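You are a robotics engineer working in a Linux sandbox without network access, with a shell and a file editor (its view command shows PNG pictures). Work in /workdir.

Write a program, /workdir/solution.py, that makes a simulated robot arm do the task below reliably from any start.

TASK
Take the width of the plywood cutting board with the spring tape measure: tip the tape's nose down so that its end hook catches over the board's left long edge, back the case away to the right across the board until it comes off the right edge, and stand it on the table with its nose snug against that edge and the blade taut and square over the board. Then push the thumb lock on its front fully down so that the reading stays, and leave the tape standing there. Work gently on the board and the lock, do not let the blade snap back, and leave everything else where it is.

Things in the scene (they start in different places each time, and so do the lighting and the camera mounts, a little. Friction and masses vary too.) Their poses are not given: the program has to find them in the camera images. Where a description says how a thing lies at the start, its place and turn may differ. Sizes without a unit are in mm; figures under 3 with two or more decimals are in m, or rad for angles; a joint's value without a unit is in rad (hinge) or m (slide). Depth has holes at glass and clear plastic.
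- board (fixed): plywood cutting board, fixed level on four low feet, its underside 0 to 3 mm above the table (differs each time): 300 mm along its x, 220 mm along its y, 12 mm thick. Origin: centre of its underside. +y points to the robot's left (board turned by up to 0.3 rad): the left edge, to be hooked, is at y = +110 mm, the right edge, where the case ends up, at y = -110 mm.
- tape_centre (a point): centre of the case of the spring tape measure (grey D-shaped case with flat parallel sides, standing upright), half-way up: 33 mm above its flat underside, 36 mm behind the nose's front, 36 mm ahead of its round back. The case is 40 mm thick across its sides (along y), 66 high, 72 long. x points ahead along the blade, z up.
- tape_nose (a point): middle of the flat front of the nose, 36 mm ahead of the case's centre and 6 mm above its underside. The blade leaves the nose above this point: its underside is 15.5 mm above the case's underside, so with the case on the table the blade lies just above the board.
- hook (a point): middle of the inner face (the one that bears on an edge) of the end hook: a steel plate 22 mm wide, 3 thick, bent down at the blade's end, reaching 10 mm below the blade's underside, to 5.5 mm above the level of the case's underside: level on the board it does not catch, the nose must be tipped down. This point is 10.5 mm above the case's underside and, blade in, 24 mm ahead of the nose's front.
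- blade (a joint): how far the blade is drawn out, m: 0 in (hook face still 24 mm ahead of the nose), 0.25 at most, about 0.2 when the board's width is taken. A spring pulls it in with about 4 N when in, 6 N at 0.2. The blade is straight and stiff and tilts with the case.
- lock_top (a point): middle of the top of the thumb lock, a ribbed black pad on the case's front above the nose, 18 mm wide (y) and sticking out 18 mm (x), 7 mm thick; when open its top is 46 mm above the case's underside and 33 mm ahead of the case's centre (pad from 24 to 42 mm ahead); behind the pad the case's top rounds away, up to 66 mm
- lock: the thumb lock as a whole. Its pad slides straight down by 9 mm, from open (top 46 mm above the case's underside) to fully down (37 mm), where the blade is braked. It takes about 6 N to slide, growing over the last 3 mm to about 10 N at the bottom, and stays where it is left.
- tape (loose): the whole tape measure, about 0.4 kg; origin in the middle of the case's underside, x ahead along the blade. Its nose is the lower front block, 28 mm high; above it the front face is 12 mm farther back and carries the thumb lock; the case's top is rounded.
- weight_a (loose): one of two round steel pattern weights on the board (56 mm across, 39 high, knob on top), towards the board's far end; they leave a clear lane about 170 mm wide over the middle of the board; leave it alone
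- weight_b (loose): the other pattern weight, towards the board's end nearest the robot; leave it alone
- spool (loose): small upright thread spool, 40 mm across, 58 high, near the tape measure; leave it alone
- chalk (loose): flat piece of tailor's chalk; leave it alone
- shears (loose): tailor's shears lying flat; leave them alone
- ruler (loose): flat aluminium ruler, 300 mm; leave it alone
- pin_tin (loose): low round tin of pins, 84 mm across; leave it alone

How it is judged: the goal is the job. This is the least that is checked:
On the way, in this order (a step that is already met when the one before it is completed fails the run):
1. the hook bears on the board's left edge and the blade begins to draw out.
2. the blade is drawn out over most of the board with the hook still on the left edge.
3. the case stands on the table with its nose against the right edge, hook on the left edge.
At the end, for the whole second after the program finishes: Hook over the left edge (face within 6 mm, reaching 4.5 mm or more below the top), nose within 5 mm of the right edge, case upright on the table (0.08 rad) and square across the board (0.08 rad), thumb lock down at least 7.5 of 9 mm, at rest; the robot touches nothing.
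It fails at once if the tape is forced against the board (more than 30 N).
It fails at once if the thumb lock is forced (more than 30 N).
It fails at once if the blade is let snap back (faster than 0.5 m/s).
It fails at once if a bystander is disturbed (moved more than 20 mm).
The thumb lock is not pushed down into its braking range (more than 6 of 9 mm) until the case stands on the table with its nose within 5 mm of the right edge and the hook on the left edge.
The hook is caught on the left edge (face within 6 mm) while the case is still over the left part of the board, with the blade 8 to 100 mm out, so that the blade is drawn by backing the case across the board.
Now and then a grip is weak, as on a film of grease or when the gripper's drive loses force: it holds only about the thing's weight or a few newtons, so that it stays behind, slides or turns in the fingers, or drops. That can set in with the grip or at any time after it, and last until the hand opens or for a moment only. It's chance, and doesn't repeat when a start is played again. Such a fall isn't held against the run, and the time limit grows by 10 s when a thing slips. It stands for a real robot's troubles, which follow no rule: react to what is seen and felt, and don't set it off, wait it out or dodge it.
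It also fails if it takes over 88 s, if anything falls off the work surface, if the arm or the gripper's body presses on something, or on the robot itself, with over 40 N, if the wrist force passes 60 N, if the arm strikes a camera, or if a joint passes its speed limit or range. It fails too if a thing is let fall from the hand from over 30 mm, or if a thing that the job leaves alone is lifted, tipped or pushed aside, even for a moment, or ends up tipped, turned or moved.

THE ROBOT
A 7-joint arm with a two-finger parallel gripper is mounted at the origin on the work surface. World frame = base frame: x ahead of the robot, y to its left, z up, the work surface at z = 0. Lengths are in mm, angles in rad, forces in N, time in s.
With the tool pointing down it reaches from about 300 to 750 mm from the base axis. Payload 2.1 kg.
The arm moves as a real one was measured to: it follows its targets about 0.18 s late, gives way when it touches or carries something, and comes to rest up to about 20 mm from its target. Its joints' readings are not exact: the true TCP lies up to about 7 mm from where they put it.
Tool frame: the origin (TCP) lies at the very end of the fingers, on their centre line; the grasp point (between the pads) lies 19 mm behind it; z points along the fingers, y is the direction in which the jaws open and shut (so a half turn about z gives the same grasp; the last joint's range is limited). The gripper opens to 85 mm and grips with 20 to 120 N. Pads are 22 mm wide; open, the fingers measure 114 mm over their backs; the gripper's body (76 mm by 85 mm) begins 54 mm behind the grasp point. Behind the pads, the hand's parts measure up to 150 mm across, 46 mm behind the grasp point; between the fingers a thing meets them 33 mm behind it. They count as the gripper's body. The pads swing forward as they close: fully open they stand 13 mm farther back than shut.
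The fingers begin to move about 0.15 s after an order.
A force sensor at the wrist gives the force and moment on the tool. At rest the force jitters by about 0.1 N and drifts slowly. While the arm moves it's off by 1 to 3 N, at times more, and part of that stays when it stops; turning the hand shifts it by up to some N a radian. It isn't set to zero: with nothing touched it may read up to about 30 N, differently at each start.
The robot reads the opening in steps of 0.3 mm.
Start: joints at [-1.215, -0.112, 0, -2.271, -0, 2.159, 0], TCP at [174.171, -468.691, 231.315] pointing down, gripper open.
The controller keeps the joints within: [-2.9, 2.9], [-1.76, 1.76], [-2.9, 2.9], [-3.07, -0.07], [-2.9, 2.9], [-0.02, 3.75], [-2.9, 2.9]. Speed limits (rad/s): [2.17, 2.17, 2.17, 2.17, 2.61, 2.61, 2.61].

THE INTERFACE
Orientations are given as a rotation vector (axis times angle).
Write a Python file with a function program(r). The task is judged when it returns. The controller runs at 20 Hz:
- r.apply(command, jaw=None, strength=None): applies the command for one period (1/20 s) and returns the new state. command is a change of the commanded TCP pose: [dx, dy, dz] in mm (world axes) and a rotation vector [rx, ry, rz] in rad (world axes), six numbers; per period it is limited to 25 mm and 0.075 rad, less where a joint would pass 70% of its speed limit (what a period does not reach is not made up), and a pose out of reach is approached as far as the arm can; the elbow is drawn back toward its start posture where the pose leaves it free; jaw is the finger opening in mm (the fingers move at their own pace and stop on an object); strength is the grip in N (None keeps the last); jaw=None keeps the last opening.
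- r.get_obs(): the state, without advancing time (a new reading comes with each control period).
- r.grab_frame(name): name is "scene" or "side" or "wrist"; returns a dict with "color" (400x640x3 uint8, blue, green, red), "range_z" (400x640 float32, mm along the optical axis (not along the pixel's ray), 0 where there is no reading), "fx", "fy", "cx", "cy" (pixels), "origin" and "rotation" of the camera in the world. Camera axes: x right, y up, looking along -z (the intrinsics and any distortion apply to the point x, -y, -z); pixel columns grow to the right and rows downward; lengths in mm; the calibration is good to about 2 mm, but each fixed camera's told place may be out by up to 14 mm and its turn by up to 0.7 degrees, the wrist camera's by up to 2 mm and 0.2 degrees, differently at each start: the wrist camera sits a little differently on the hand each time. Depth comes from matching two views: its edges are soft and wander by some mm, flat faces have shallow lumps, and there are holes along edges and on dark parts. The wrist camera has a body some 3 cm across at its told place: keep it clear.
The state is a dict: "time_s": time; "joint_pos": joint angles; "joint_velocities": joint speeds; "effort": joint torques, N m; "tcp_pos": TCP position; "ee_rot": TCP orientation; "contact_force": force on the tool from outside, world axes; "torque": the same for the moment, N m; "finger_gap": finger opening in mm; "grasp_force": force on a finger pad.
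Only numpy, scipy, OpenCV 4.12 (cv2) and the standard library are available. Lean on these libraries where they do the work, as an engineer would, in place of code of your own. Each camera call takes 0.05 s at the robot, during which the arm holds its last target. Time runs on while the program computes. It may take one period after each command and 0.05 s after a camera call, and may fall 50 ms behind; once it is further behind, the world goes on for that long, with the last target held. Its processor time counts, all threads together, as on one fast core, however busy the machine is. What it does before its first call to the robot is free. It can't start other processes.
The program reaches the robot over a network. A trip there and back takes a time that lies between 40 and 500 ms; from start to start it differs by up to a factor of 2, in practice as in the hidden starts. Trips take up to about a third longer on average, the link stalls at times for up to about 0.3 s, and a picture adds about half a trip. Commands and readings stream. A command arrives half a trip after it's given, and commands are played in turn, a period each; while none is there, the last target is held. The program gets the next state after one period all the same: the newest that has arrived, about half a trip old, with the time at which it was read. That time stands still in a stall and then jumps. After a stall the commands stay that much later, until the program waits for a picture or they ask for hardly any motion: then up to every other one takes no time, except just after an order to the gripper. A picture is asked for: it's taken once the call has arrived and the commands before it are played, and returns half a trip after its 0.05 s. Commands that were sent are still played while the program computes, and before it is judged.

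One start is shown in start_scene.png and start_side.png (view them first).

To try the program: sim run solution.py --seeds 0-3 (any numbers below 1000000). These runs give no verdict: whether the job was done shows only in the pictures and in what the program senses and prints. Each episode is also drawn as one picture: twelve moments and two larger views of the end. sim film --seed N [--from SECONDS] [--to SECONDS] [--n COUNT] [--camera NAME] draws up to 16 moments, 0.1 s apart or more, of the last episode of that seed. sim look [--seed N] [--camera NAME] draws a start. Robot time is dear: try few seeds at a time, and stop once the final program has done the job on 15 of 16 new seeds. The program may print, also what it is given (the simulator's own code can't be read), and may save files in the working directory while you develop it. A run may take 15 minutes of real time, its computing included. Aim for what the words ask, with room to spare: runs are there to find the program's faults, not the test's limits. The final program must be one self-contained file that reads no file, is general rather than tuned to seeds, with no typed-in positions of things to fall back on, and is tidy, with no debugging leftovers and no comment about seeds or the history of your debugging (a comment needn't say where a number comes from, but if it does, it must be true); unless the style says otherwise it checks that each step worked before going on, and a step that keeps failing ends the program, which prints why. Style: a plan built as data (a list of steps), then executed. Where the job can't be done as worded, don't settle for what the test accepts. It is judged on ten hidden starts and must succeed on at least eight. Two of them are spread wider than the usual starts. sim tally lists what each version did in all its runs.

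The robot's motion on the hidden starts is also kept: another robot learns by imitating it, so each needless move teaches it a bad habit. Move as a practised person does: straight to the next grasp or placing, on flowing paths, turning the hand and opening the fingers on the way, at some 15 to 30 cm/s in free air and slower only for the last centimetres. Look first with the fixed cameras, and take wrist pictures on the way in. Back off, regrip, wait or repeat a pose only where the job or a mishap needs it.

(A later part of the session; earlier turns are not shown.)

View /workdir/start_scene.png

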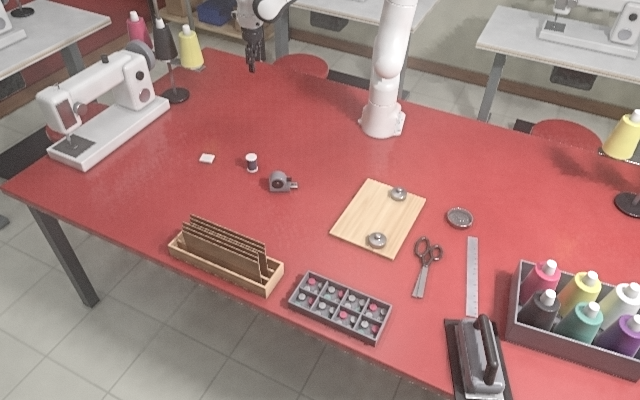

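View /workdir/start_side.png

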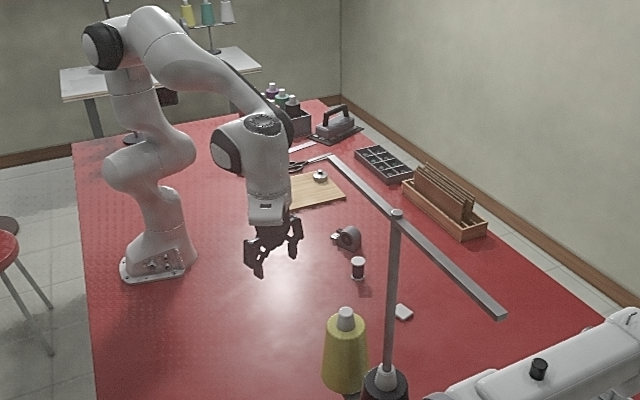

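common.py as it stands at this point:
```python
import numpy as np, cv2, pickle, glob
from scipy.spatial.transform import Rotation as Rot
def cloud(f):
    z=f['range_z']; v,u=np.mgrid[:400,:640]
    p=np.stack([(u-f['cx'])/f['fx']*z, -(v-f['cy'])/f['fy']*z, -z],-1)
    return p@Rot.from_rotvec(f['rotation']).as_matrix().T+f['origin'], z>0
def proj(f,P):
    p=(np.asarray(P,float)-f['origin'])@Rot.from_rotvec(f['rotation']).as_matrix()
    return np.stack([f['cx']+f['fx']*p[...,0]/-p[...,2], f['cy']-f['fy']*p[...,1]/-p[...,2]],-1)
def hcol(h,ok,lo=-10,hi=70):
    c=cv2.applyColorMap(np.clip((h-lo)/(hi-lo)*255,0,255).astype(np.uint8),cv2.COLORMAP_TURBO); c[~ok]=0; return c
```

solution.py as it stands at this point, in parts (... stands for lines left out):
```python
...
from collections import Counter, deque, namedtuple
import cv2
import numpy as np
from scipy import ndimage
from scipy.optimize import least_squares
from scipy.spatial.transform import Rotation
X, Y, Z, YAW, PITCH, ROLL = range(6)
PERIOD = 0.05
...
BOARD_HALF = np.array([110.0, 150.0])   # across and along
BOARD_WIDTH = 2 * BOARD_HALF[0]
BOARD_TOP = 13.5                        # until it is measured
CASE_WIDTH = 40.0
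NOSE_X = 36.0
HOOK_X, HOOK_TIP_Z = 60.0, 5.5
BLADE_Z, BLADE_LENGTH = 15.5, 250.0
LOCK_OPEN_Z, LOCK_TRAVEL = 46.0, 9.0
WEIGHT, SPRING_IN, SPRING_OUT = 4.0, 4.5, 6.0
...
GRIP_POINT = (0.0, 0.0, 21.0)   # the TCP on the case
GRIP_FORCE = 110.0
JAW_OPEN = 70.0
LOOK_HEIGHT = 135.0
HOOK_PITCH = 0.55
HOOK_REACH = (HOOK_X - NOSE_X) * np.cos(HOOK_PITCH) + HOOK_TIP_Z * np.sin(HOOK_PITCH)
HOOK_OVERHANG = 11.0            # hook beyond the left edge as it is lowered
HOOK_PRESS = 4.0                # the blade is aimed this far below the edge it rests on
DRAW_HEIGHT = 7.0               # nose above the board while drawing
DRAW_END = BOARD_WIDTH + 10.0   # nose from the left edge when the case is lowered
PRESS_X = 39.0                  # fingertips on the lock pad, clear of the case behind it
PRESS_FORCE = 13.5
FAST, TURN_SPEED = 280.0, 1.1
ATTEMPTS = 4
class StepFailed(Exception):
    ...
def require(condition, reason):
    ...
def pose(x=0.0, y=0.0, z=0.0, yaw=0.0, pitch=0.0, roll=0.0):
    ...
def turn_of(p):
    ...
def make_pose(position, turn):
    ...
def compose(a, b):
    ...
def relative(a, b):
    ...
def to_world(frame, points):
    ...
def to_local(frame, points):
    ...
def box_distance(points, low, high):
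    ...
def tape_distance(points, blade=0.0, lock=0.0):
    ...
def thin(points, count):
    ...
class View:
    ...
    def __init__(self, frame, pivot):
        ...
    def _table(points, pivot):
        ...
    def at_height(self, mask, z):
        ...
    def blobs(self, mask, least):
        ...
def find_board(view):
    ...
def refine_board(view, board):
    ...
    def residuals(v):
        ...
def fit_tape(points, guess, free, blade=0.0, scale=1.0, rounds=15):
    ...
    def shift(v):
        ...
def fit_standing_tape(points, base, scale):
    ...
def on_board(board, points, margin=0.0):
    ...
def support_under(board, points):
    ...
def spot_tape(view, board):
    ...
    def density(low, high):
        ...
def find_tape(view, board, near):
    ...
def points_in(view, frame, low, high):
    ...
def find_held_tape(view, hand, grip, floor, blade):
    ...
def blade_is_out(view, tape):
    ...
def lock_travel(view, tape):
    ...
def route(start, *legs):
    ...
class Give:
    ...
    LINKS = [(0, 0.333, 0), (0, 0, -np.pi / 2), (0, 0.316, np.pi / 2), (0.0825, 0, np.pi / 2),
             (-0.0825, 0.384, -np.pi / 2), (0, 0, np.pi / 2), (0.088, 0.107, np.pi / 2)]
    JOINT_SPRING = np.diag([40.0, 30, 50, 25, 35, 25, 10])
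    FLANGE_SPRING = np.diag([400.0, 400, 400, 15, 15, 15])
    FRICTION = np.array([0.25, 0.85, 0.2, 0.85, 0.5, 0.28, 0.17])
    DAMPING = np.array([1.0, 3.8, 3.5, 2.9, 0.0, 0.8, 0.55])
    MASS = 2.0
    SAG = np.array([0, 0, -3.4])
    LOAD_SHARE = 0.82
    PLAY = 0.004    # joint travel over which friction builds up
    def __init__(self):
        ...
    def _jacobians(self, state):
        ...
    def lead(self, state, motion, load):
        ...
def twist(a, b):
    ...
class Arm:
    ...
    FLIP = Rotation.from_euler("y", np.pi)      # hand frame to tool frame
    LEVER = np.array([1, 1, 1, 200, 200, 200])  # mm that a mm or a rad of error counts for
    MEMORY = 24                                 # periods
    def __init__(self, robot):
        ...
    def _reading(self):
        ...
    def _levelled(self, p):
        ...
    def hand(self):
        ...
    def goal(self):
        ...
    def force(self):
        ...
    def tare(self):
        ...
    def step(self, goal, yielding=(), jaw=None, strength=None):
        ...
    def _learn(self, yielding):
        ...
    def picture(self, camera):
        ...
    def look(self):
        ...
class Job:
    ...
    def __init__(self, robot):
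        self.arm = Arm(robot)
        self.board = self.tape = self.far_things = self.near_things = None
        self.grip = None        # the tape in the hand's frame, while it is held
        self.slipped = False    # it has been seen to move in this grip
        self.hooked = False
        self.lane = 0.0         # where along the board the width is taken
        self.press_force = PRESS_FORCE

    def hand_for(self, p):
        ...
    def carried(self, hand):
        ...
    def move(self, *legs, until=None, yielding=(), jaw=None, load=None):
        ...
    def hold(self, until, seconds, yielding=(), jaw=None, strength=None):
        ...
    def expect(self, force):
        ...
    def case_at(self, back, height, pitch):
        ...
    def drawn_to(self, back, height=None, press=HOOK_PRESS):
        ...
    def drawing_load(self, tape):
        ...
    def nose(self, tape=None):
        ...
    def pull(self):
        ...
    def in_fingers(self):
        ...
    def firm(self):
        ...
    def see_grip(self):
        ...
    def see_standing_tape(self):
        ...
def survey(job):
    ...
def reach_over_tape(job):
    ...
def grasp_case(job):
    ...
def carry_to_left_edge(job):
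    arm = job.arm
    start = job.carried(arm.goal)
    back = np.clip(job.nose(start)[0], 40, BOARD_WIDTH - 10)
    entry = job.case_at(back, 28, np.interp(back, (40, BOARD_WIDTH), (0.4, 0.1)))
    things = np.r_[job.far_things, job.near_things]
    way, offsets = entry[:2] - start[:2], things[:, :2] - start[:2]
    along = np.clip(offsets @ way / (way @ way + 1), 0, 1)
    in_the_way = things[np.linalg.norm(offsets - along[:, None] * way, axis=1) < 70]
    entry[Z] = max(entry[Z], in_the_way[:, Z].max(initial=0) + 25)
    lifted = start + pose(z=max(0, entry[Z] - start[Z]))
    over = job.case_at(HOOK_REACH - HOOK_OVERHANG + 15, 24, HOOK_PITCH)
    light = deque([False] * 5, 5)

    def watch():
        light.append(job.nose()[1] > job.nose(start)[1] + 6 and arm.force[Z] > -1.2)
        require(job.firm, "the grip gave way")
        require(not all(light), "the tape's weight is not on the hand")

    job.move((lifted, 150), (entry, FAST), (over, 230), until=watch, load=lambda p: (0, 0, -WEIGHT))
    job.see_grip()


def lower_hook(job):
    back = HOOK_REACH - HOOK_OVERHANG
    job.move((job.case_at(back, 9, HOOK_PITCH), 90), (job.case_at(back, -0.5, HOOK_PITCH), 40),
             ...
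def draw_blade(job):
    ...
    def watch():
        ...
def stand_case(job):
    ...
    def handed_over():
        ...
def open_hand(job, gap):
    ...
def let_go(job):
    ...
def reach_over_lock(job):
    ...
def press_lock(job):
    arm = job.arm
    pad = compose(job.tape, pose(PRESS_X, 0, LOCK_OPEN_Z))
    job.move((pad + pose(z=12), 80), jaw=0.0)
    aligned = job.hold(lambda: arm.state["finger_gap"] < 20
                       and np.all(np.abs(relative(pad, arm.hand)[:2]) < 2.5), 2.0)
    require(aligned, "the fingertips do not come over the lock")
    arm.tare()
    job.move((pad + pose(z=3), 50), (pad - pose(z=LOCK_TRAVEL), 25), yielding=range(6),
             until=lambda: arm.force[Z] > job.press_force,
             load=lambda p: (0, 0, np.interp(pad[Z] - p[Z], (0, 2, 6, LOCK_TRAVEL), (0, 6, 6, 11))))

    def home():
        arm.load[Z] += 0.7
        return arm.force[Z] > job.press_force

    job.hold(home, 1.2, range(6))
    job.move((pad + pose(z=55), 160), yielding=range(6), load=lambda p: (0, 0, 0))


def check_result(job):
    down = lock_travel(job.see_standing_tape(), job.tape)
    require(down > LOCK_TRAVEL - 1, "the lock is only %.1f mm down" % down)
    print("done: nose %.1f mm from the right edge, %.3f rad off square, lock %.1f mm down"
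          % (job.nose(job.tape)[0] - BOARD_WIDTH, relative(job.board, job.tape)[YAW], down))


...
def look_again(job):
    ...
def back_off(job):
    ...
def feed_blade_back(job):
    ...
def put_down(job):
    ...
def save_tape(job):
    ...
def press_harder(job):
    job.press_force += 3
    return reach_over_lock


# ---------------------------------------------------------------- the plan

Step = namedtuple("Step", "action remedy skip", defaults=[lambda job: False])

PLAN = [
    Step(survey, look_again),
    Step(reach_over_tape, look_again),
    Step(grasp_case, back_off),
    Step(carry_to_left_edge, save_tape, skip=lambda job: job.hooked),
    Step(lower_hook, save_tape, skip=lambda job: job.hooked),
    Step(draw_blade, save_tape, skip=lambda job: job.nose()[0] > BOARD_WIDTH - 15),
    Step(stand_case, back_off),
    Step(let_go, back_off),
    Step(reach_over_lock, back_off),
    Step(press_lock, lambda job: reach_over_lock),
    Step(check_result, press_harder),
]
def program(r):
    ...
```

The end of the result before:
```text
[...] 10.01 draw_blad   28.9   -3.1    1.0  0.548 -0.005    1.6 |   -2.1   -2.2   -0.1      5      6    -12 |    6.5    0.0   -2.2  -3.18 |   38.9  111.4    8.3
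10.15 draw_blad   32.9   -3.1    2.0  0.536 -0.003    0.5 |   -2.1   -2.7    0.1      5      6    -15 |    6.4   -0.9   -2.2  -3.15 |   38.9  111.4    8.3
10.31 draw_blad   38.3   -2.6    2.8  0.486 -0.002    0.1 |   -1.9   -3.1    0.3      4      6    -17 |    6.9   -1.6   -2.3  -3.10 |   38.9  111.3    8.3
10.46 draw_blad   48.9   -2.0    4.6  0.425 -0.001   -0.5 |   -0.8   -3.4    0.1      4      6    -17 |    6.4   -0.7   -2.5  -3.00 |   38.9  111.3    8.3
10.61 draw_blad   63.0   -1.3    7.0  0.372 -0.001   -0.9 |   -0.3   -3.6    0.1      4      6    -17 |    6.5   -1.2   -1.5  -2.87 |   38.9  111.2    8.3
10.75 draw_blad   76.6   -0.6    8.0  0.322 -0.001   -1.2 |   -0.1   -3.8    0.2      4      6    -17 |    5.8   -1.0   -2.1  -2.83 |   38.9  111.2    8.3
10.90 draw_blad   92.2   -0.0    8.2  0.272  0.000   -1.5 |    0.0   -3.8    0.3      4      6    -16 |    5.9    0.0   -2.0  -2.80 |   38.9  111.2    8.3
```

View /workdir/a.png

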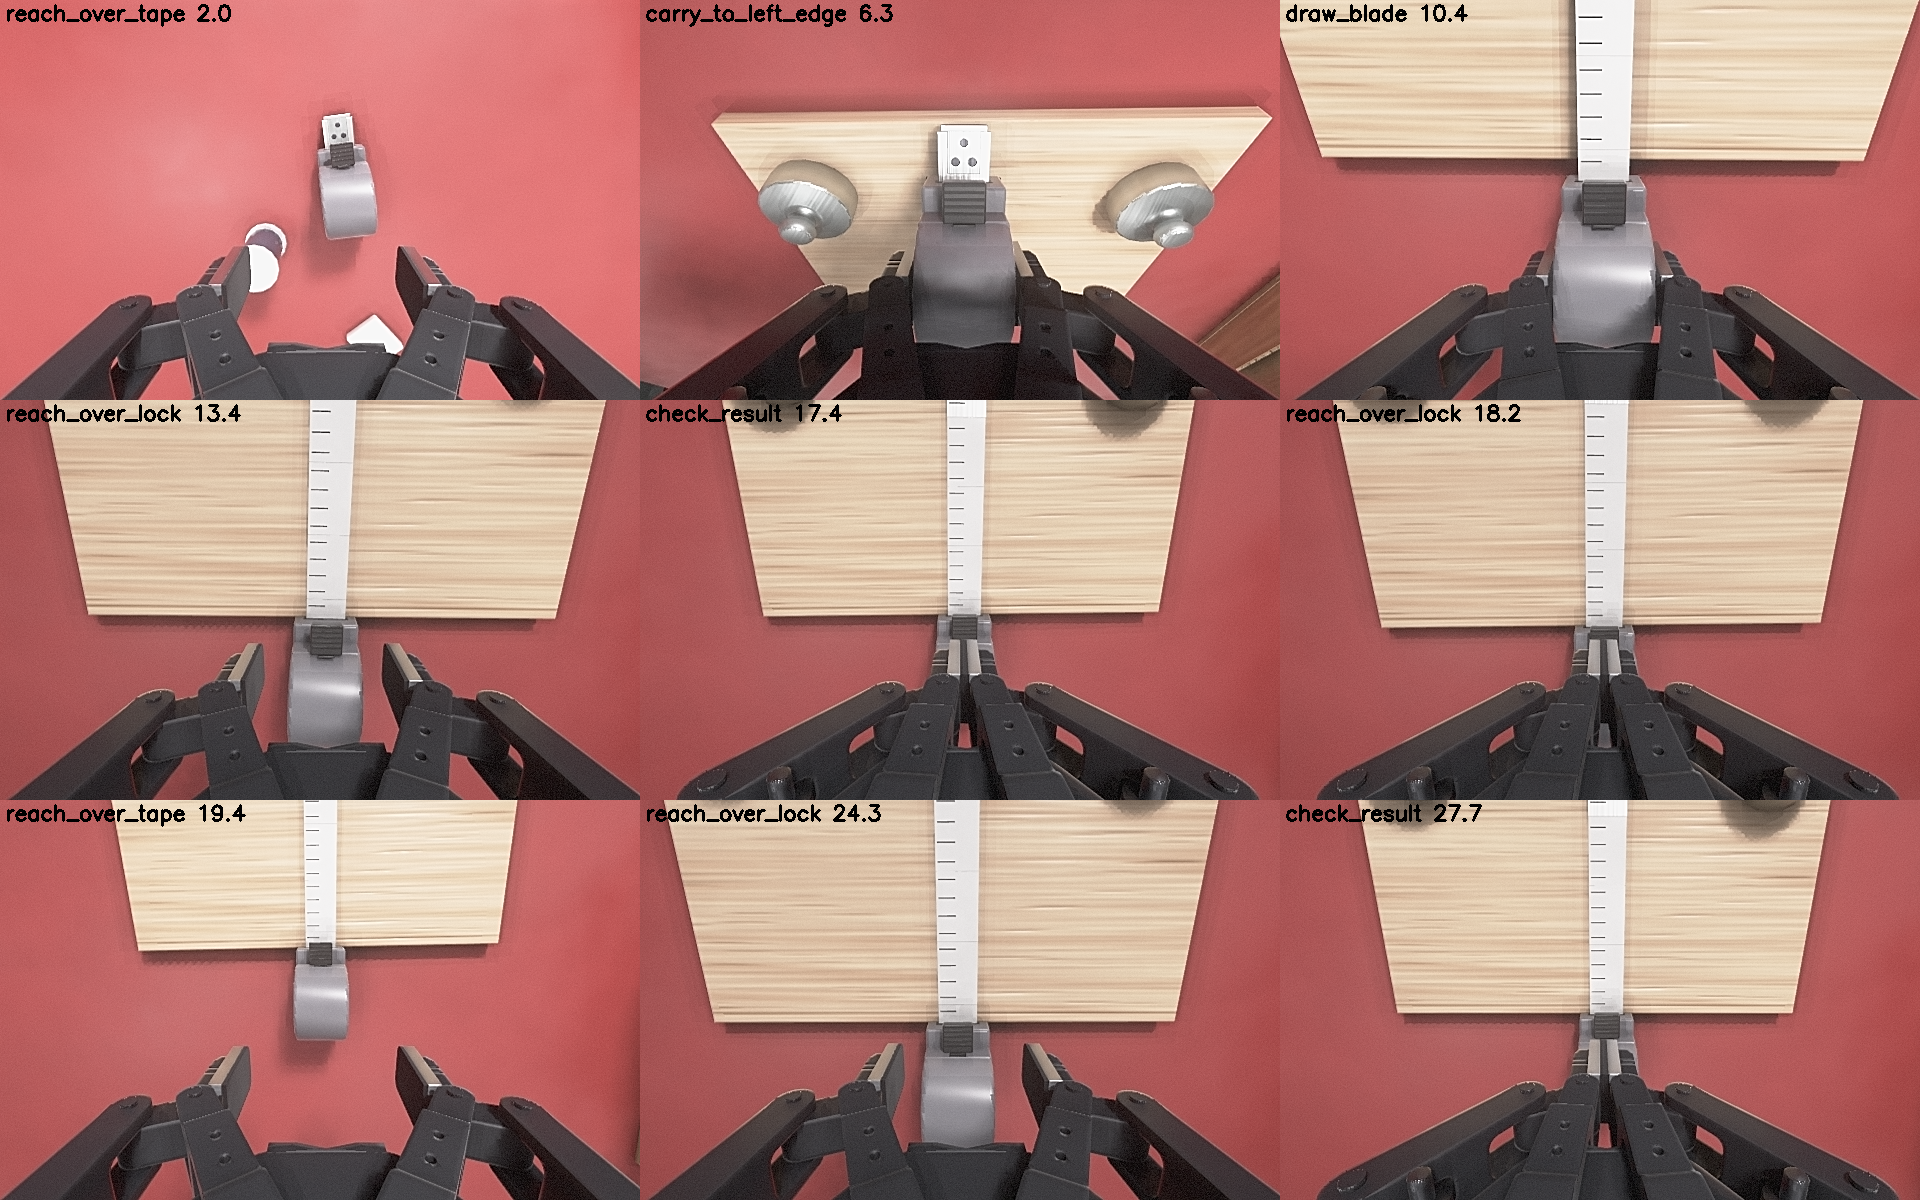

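```bash
cd /workdir; python3 - <<'E'
s=open('solution.py').read()
s=s.replace("""    job.move((pad + pose(z=55), 160), yielding=range(6), load=lambda p: (0, 0, 0))
""","""    job.move((pad + pose(z=35), 160), (compose(pad, pose(-40, 0, 75)), 200),
             yielding=range(6), load=lambda p: (0, 0, 0))
""")
s=s.replace("""    down = lock_travel(job.see_standing_tape(), job.tape)
    require(down > LOCK_TRAVEL - 1, "the lock is only %.1f mm down" % down)
""","""    job.lock_down = None
    job.lock_down = lock_travel(job.see_standing_tape(), job.tape)
    require(job.lock_down > LOCK_TRAVEL - 1, "the lock is only %.1f mm down" % job.lock_down)
""").replace("[YAW], down))","[YAW], job.lock_down))").replace("        self.press_force = PRESS_FORCE\n","        self.press_force, self.lock_down = PRESS_FORCE, None\n")
s=s.replace("""    job.press_force += 3
    return reach_over_lock
""","""    \"\"\"Only a lock seen short of its stop is pressed again; a locked tape is not moved.\"\"\"
    if job.lock_down is None:
        return check_result
    job.press_force += 3
    job.move((compose(job.tape, pose(PRESS_X, 0, 80)), 150))
    return press_lock
""").replace("Step(press_lock, lambda job: reach_over_lock)","Step(press_lock, lambda job: press_lock)")
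s=s.replace("""    job.move((lifted, 150), (entry, FAST), (over, 230), until=watch, load=lambda p: (0, 0, -WEIGHT))
""","""    job.move((lifted, 150), (entry, FAST), (over + 0.15 * (entry - over), 230), (over, 120),
             until=watch, load=lambda p: (0, 0, -WEIGHT))
""").replace("HOOK_OVERHANG + 15, 24,","HOOK_OVERHANG + 10, 22,")
open('solution.py','w').write(s)
E
cat > v8.py <<'E'
from common import *
import solution as S, os
np.set_printoptions(precision=2,suppress=True,linewidth=200)
for fn in sorted(glob.glob('d/r_*'),key=os.path.getmtime)[-16:]:
    log,fr=pickle.load(open(fn,'rb')); b=log[-1]['board']; out=[]
    for f in [f for f in fr if f['cam']=='scene'][:1]+[fr[3],fr[-1]]:
        v=S.View(f,f['origin'] if f['cam']=='scene' else f['obs']['tcp_pos']); c=f['color'].astype(float)+.1
        on=S.on_board(b,v.points,-15)&(abs(v.height-b[2])<(4 if f['cam']=='scene' else 1.2))&v.valid; tb=(abs(v.height)<2)&v.valid&~S.on_board(b,v.points,25)
        out.append('%.2f %.2f %s %s %s'%(v.wood[on].mean(),v.wood[tb].mean(),np.median(c[on],0).astype(int),np.percentile((c[...,1]/c[...,0])[on],5).round(2),np.percentile((c[...,1]/c[...,0])[tb],95).round(2)))
    print(' | '.join(out))
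E
python3 v8.py
cat > inj.py <<'E'

_st={'n':0,'key':None}
def INJECT(ctx,c,jaw,strength):
    job,name=ctx
    import json
    if 'cfg' not in _st: _st['cfg']=json.load(open('/workdir/inj.json'))
    cfg=_st['cfg']
    if _st.get('over'): return c,jaw,strength
    if not _st.get('on'):
        if name==cfg['step'] and job.grip is not None:
            _st['n']+=1
            if _st['n']>=cfg['at']: _st['on']=1; _st['k']=0; print('inject at %.2f'%job.arm.state['time_s'],np.round(job.nose(),1)); return c,cfg['jaw'],cfg.get('strength')
        return c,jaw,strength
    _st['k']+=1
    if jaw is not None: _st['over']=1; return c,jaw,strength
    if _st['k']==cfg['dur']: _st['over']=1; return c,0.0,110.
    return c,jaw,strength
E
cat solution.py inj.py tail.py > dev.py
echo '{"step":"draw_blade","at":35,"jaw":39.9,"strength":20,"dur":999}' > inj.json; sim run dev.py --seeds 9
```

```text
1.00 0.00 [182 213 234] 1.15 1.04 | 1.00 0.00 [173 204 224] 1.15 1.03 | 0.99 0.00 [181 212 230] 1.13 1.02
1.00 0.00 [185 217 234] 1.15 1.02 | 1.00 0.00 [178 213 229] 1.12 1.05 | 1.00 0.00 [186 218 231] 1.13 1.04
0.99 0.00 [186 213 233] 1.13 1.02 | 0.99 0.00 [185 216 231] 1.11 1.01 | 1.00 0.00 [175 207 226] 1.15 1.0
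1.00 0.00 [191 221 243] 1.15 1.02 | 1.00 0.00 [181 213 229] 1.14 1.03 | 0.99 0.00 [181 213 229] 1.13 1.01
1.00 0.00 [192 224 243] 1.15 1.03 | 1.00 0.00 [189 219 231] 1.12 1.03 | 0.98 0.00 [183 216 230] 1.12 1.01
1.00 0.00 [185 213 235] 1.14 1.02 | 1.00 0.00 [185 217 235] 1.12 1.06 | 0.97 0.00 [182 213 231] 1.11 1.06
1.00 0.00 [174 200 226] 1.14 1.02 | 1.00 0.00 [186 215 234] 1.11 1.07 | 1.00 0.00 [175 204 227] 1.14 1.02
1.00 0.00 [190 217 244] 1.13 1.03 | 0.94 0.00 [190 219 236] 1.1 1.06 | 0.95 0.00 [186 214 232] 1.1 1.03
0.99 0.00 [185 212 236] 1.13 1.03 | 0.98 0.00 [182 217 236] 1.13 1.07 | 0.99 0.00 [182 213 231] 1.12 1.04
1.00 0.00 [191 223 244] 1.15 1.03 | 1.00 0.00 [180 216 234] 1.14 1.04 | 1.00 0.00 [178 212 228] 1.15 1.02
1.00 0.00 [185 213 234] 1.14 1.02 | 1.00 0.00 [169 200 220] 1.16 1.01 | 0.99 0.00 [175 204 221] 1.13 1.0
0.99 0.00 [184 212 231] 1.14 1.04 | 1.00 0.00 [166 196 217] 1.16 1.04 | 0.99 0.00 [177 206 223] 1.12 1.03
1.00 0.00 [174 206 225] 1.16 1.04 | 1.00 0.00 [180 216 232] 1.14 1.05 | 1.00 0.00 [184 217 230] 1.13 1.05
1.00 0.00 [180 207 228] 1.14 1.04 | 0.95 0.00 [192 220 235] 1.1 1.05 | 0.96 0.00 [184 213 227] 1.11 1.04
0.99 0.00 [183 209 230] 1.13 1.01 | 0.95 0.00 [189 219 236] 1.1 1.03 | 0.96 0.00 [184 212 229] 1.1 1.01
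1.00 0.00 [188 213 235] 1.12 1.01 | 0.96 0.00 [189 216 235] 1.1 1.02 | 0.99 0.00 [177 204 226] 1.13 1.01
seed 9: ran (27.22 s, 0.16 s of it while the program computed)
  peaks (forces smoothed over 0.04 s; joint_speed as a share of its limit): {'wrist_N': 15.32, 'joint_speed': 0.67}
  printed:
    inject at 9.24 [91.1  9.4]
    9.5 s, draw_blade: the grip gave way
    done: nose 0.6 mm from the right edge, -0.004 rad off square, lock 8.8 mm down
    key 1540_513
seed 9 drawn, picture: /workdir/pics/film_26_9.png
1 run
```

```bash
cd /workdir; python3 show.py 1540_513 2 9 16; sim film --seed 9 --from 9 --to 16 --n 12 --camera wrist
```

View /workdir/a.png

```text
t name | case back,lat,h(nose over board),pitch,yaw hookz | offset(along lat z yaw pitch roll) | F(along lat z) Tpitch | gap gf lag
 9.04 draw_blad   72.2   -1.7    9.3  0.361  0.001   -1.4 |    3.2   -3.0   -0.4      5      1     -7 |    5.7    0.5   -1.9  -3.04 |   38.9  111.2    5.1
 9.14 draw_blad   81.4   -1.3    9.6  0.325  0.002   -1.5 |    3.3   -3.2   -0.1      6      1     -8 |    6.8    0.4   -0.7  -3.05 |   38.9  111.2    5.1
 9.24 draw_blad   91.1   -0.9    9.4  0.291  0.002   -1.7 |    3.3   -3.3    0.1      6      1     -8 |    6.2    0.2   -0.6  -3.05 |   38.9  111.2    5.1
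 9.34 draw_blad  101.5   -0.5    9.2  0.261  0.003   -1.8 |    3.4   -3.3    0.3      6      1     -8 |    6.3    0.8   -0.9  -3.06 |   38.9  111.2    5.1
 9.44 draw_blad  112.4   -0.1    9.1  0.236  0.003   -2.0 |    3.4   -3.3    0.4      6      1     -8 |    5.9    1.3   -0.9  -3.06 |   38.9  111.2    5.1
 9.55 save_tape  126.2    1.6    8.5  0.217  0.001   -3.5 |    3.4   -3.4    0.5      6      1     -8 |    3.4   -0.6   -5.0  -1.67 |   39.9    7.1    5.1
 9.64 save_tape  141.7    4.8    8.0  0.209 -0.001   -6.2 |    3.4   -3.4    0.5      6      1     -8 |   -1.0    0.3   -4.9  -0.38 |   39.9    6.9    5.1
 9.87 save_tape  152.6    1.2   12.0  0.046 -0.015   20.5 |    2.3   -2.2    0.9      4      5     -6 |   -1.4    0.0   -4.0  -0.48 |   39.9    7.0    5.1
 9.97 save_tape  150.6    0.7   11.8  0.043 -0.014   20.9 |    0.9   -0.9    1.3      2      8     -4 |   -0.7   -0.0   -4.4  -0.51 |   39.9    7.0    5.1
10.07 save_tape  144.1    0.1   11.1  0.031 -0.011   22.2 |   -0.6    0.1    1.5     -0     10     -3 |   -0.1    0.0   -3.9  -0.63 |   39.9    7.0    5.1
10.16 save_tape  137.7    0.7    9.6  0.016 -0.007   22.9 |   -1.5    0.7    1.3     -1      9     -3 |    0.3    0.2   -3.7  -0.67 |   39.9    7.0    5.1
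10.27 save_tape  133.2    1.4    6.3  0.005 -0.004   21.2 |   -1.3    1.1    1.1     -1      9     -3 |    0.3    0.3   -3.9  -0.66 |   39.9    7.0    5.1
10.37 save_tape  132.1    1.3    1.3  0.003 -0.001   16.5 |   -0.8    1.2    0.9     -2     10     -3 |   -0.0   -0.3   -4.4  -0.56 |   39.9    7.0    5.1
10.47 save_tape  174.7    1.0   23.5  0.173 -0.001    8.7 |   -0.6    1.3    0.8     -2     10     -3 |    0.1    0.9   -1.6  -0.44 |   39.9    6.7    5.1
10.57 save_tape  174.7    1.0   23.5  0.173 -0.001    8.7 |   -0.6    1.3    0.8     -2     10     -3 |    0.1    0.8    0.7  -0.35 |   39.9    7.0    5.1
10.68 save_tape  174.7    0.8   23.5  0.173 -0.001    8.7 |   -0.6    1.3    0.8     -2     10     -3 |   -0.1    0.2    0.4  -0.38 |   45.8    0.0    5.1
10.77 save_tape  174.6    0.4   23.6  0.173 -0.001    8.9 |    0.0    1.5    1.1     -2     10     -3 |   -0.1    0.1    0.8  -0.37 |   59.2    0.0    5.1
10.87 save_tape  174.6    0.4   23.6  0.173 -0.001    8.9 |    0.5    1.5    1.4     -2     11     -4 |   -0.2   -0.0    0.7  -0.35 |   69.9    0.0    5.1
10.97 save_tape  174.6   -0.5   24.3  0.172 -0.001    9.7 |    0.9    1.5    1.7     -2     11     -5 |   -0.1    0.1    0.1  -0.37 |   69.9    0.0    5.1
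11.07 save_tape  174.8   -1.8   28.6  0.171 -0.001   14.2 |    1.3    1.3    1.9     -2     11     -6 |    0.5    0.3   -1.1  -0.40 |   69.9    0.0    5.1
11.17 save_tape  176.0   -1.3   40.3  0.171 -0.000   25.7 |    1.5    1.1    2.0     -2     11     -6 |   -0.2   -0.0   -0.0  -0.38 |   69.9    0.0    5.1
11.27 save_tape  177.6   -0.4   56.9  0.172 -0.001   41.8 |    1.5    1.0    1.9     -2     11     -7 |   -0.0   -0.5    0.6  -0.32 |   69.9    0.0    5.1
11.37 reach_ove  178.5   -0.5   71.3  0.173 -0.002   55.8 |    1.5    1.0    1.9     -2     11     -7 |   -1.0    0.2    1.6  -0.30 |   69.9    0.0    5.1
11.47 reach_ove  178.6   -1.4   78.8  0.174 -0.003   63.2 |    1.3    0.9    2.0     -3     11     -8 |   -0.6   -0.1    1.8  -0.29 |   69.9    0.0    5.1
11.57 reach_ove  177.3   -2.1   80.1  0.171 -0.003   65.1 |    1.1    0.6    2.7     -3     11    -10 |   -1.0    0.4    0.5  -0.28 |   69.9    0.0    5.1
11.66 reach_ove  171.7   -1.8   80.1  0.158 -0.002   68.5 |    1.3    0.2    3.2     -4     11    -12 |   -1.6    1.0   -1.1  -0.19 |   69.9    0.0    5.1
11.77 reach_ove  155.8   -0.4   84.7  0.120 -0.001   81.5 |    1.5    0.1    3.1     -4     10    -12 |   -0.8   -0.8   -1.0  -0.19 |   69.9    0.0    5.0
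11.87 reach_ove  135.4    1.5   95.1  0.073  0.000  100.8 |    1.5    0.2    2.9     -4     10    -12 |   -0.2    0.4    1.4  -0.22 |   69.9    0.0    4.9
11.97 reach_ove  117.5    2.7  108.2  0.033  0.000  119.9 |    1.6    0.3    2.7     -4     10    -12 |    0.7    0.1    1.8  -0.24 |   69.9    0.0    4.9
12.25 grasp_cas  104.1    2.0  122.1 -0.001 -0.003  137.7 |    1.0    0.7    2.7     -4     11    -13 |   -0.3   -0.2    0.2  -0.05 |   69.9    0.0    4.9
12.35 grasp_cas  104.0    2.0  122.1 -0.001 -0.003  137.8 |    0.5    1.1    2.9     -5     11    -14 |    0.1   -0.3    0.6  -0.07 |   69.9    0.0    4.9
12.45 grasp_cas  104.0    2.0  122.1 -0.002 -0.003  137.7 |    0.0    1.3    2.9     -5     12    -15 |   -0.1   -0.1    0.6  -0.05 |   69.9    0.0    4.9
12.55 grasp_cas  105.0    2.6  120.3 -0.003  0.000  136.1 |   -0.1    1.6    3.1     -5     12    -16 |    0.6    0.1    1.1  -0.16 |   69.9    0.0    4.9
12.65 grasp_cas  111.6    2.4  114.4 -0.004  0.004  130.4 |   -0.0    2.0    3.1     -5     12    -15 |    1.2   -0.2    1.1  -0.18 |   69.9    0.0    4.9
12.75 grasp_cas  125.0    1.3  104.6 -0.005  0.007  120.7 |    0.1    2.1    3.1     -5     12    -15 |    0.1   -0.1   -0.2  -0.11 |   69.9    0.0    5.1
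12.85 grasp_cas  141.8    0.8   92.5 -0.005  0.007  108.8 |    0.2    2.2    3.0     -4     12    -15 |   -0.3   -0.1    0.4  -0.00 |   69.9    0.0    5.2
12.95 grasp_cas  156.8    0.5   79.8 -0.005  0.006   96.2 |    0.4    2.4    2.8     -4     12    -15 |   -1.1    0.3    0.6   0.09 |   69.9    0.0    5.4
13.05 grasp_cas  165.5    0.3   66.7 -0.004  0.003   82.9 |    0.7    2.6    2.6     -4     11    -15 |   -0.9    0.1    0.8   0.09 |   69.9    0.0    5.4
13.15 grasp_cas  168.0   -0.2   53.3 -0.003  0.001   69.3 |    0.9    2.8    2.7     -4     11    -15 |   -0.6    0.7    0.7   0.01 |   69.9    0.0    5.4
13.25 grasp_cas  168.5   -0.5   40.6 -0.002  0.001   56.4 |    1.0    3.0    2.7     -4     11    -15 |   -1.2   -0.1    0.1  -0.05 |   69.9    0.0    5.4
13.36 grasp_cas  168.8   -0.5   29.6 -0.001  0.002   45.2 |    1.0    3.2    2.7     -4     10    -15 |   -0.4    0.2   -0.1  -0.08 |   69.9    0.0    5.4
13.44 grasp_cas  168.9   -0.3   23.8 -0.000  0.002   39.4 |    1.1    3.4    2.6     -3     10    -14 |    0.4    0.3   -0.3  -0.07 |   69.9    0.0    5.4
13.55 grasp_cas  169.1   -0.2   19.7 -0.000  0.002   35.2 |    1.1    3.6    2.5     -3     10    -14 |   -0.1   -0.1    0.3  -0.04 |   69.9    0.0    5.4
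13.62 grasp_cas  169.1   -0.3   18.8  0.000  0.002   34.3 |    1.1    3.6    2.5     -3     10    -14 |   -0.1   -0.1    0.3  -0.04 |   69.9    0.0    5.4
13.76 grasp_cas  169.2   -1.2   19.2  0.000  0.002   34.7 |    1.1    3.6    2.5     -3     10    -14 |   -0.1   -0.3    0.4  -0.06 |   69.9    0.0    5.4
13.85 grasp_cas  169.3   -1.7   19.5  0.000  0.002   34.9 |    1.1    3.6    2.5     -3     10    -14 |   -0.3   -0.3    0.6  -0.08 |   59.5    0.0    5.4
13.95 grasp_cas  169.4   -1.8   19.6  0.000  0.002   35.0 |    1.1    3.6    2.5     -3     10    -14 |    0.3    5.7    4.0  -0.17 |   44.5    1.9    5.4
14.05 carry_to_  133.3   -2.2   -0.0  0.000  0.002   15.5 |    1.1    3.6    2.4     -3     10    -13 |    0.1   -0.9   -3.1  -0.11 |   38.9  110.7    5.4
14.15 carry_to_  133.3   -2.2   -0.1  0.000  0.002   15.4 |    1.0    3.6    2.2     -3     11    -13 |    0.1    0.5    1.5  -0.13 |   38.9  111.3    5.4
14.25 carry_to_  133.3   -2.3   -0.1 -0.000  0.002   15.4 |    1.0    3.6    2.0     -3     11    -12 |   -0.0    1.0    0.8  -0.08 |   38.9  111.3    5.4
14.35 carry_to_  133.3   -2.4    0.1 -0.000  0.002   15.6 |    1.0    3.6    1.8     -3     11    -12 |   -0.1   -0.1   -4.7  -0.05 |   38.9  111.0    5.4
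14.45 carry_to_  133.3   -3.0    2.7 -0.000  0.002   18.3 |    0.9    3.5    1.6     -3     11    -12 |   -0.4   -0.3   -5.2  -0.05 |   38.9  111.0    5.4
14.55 carry_to_  133.0   -2.7   11.1 -0.000  0.004   26.6 |    0.9    3.4    1.4     -3     11    -11 |    0.1   -0.9   -4.9  -0.10 |   38.9  111.0    5.4
14.65 carry_to_  134.8   -3.2   22.2  0.026  0.008   34.1 |    0.9    3.3    1.2     -2     11    -11 |   -1.4    0.0   -3.2  -0.07 |   38.9  110.8    5.4
14.75 carry_to_  137.6   -5.9   29.7  0.099  0.001   31.5 |    0.7    3.1    0.9     -2     13    -11 |   -2.5   -0.7   -2.7  -0.05 |   38.9  110.7    5.4
14.84 carry_to_  134.5   -7.0   31.1  0.180 -0.006   22.3 |    0.4    2.8    0.8     -2     13    -11 |   -2.5   -0.3   -2.3  -0.22 |   38.9  110.7    5.5
14.95 carry_to_  118.1   -5.7   28.7  0.261 -0.009   13.2 |    0.3    2.5    0.9     -3     13    -11 |   -1.3   -1.3   -4.4  -0.64 |   38.9  110.7    5.6
15.05 carry_to_   94.8   -1.3   26.7  0.320 -0.008   11.6 |    0.4    2.3    1.0     -3     13    -12 |    1.2   -1.5   -4.1  -1.01 |   38.9  110.8    5.6
15.15 carry_to_   71.3    5.7   25.8  0.377 -0.004   14.3 |    0.5    2.4    1.0     -3     12    -12 |    0.1   -0.2   -3.3  -1.28 |   38.9  110.8    5.6
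15.25 carry_to_   50.8    8.9   26.5  0.434  0.002   20.0 |    0.6    2.7    1.0     -3     10    -12 |    0.9    0.7   -3.9  -1.46 |   38.9  110.8    5.6
15.35 carry_to_   34.7    6.7   26.2  0.482  0.009   25.6 |    0.7    3.0    1.2     -3      9    -12 |    1.7    0.4   -4.1  -1.62 |   38.9  110.8    5.6
15.63 lower_hoo   18.4    3.7   17.6  0.529  0.023   24.8 |    1.4    2.8    0.5      3      4    -12 |    0.2   -0.4   -3.9  -1.68 |   38.9  110.8    5.6
15.73 lower_hoo   19.7    3.0   16.8  0.532  0.023   23.2 |    2.0    2.3   -0.4      8      0    -11 |   -0.0   -0.4   -4.0  -1.60 |   38.9  110.8    5.6
15.83 lower_hoo   20.4    2.6   17.3  0.534  0.020   23.2 |    2.2    1.7   -1.2     11     -2    -10 |   -0.2    0.1   -3.3  -1.56 |   38.9  110.8    5.6
15.94 lower_hoo   19.4    1.1   16.7  0.538  0.016   23.2 |    2.3    1.2   -1.7     14     -3    -10 |   -0.5    0.1   -3.1  -1.52 |   38.9  110.8    5.6
picture: /workdir/pics/part_0_9.png
```

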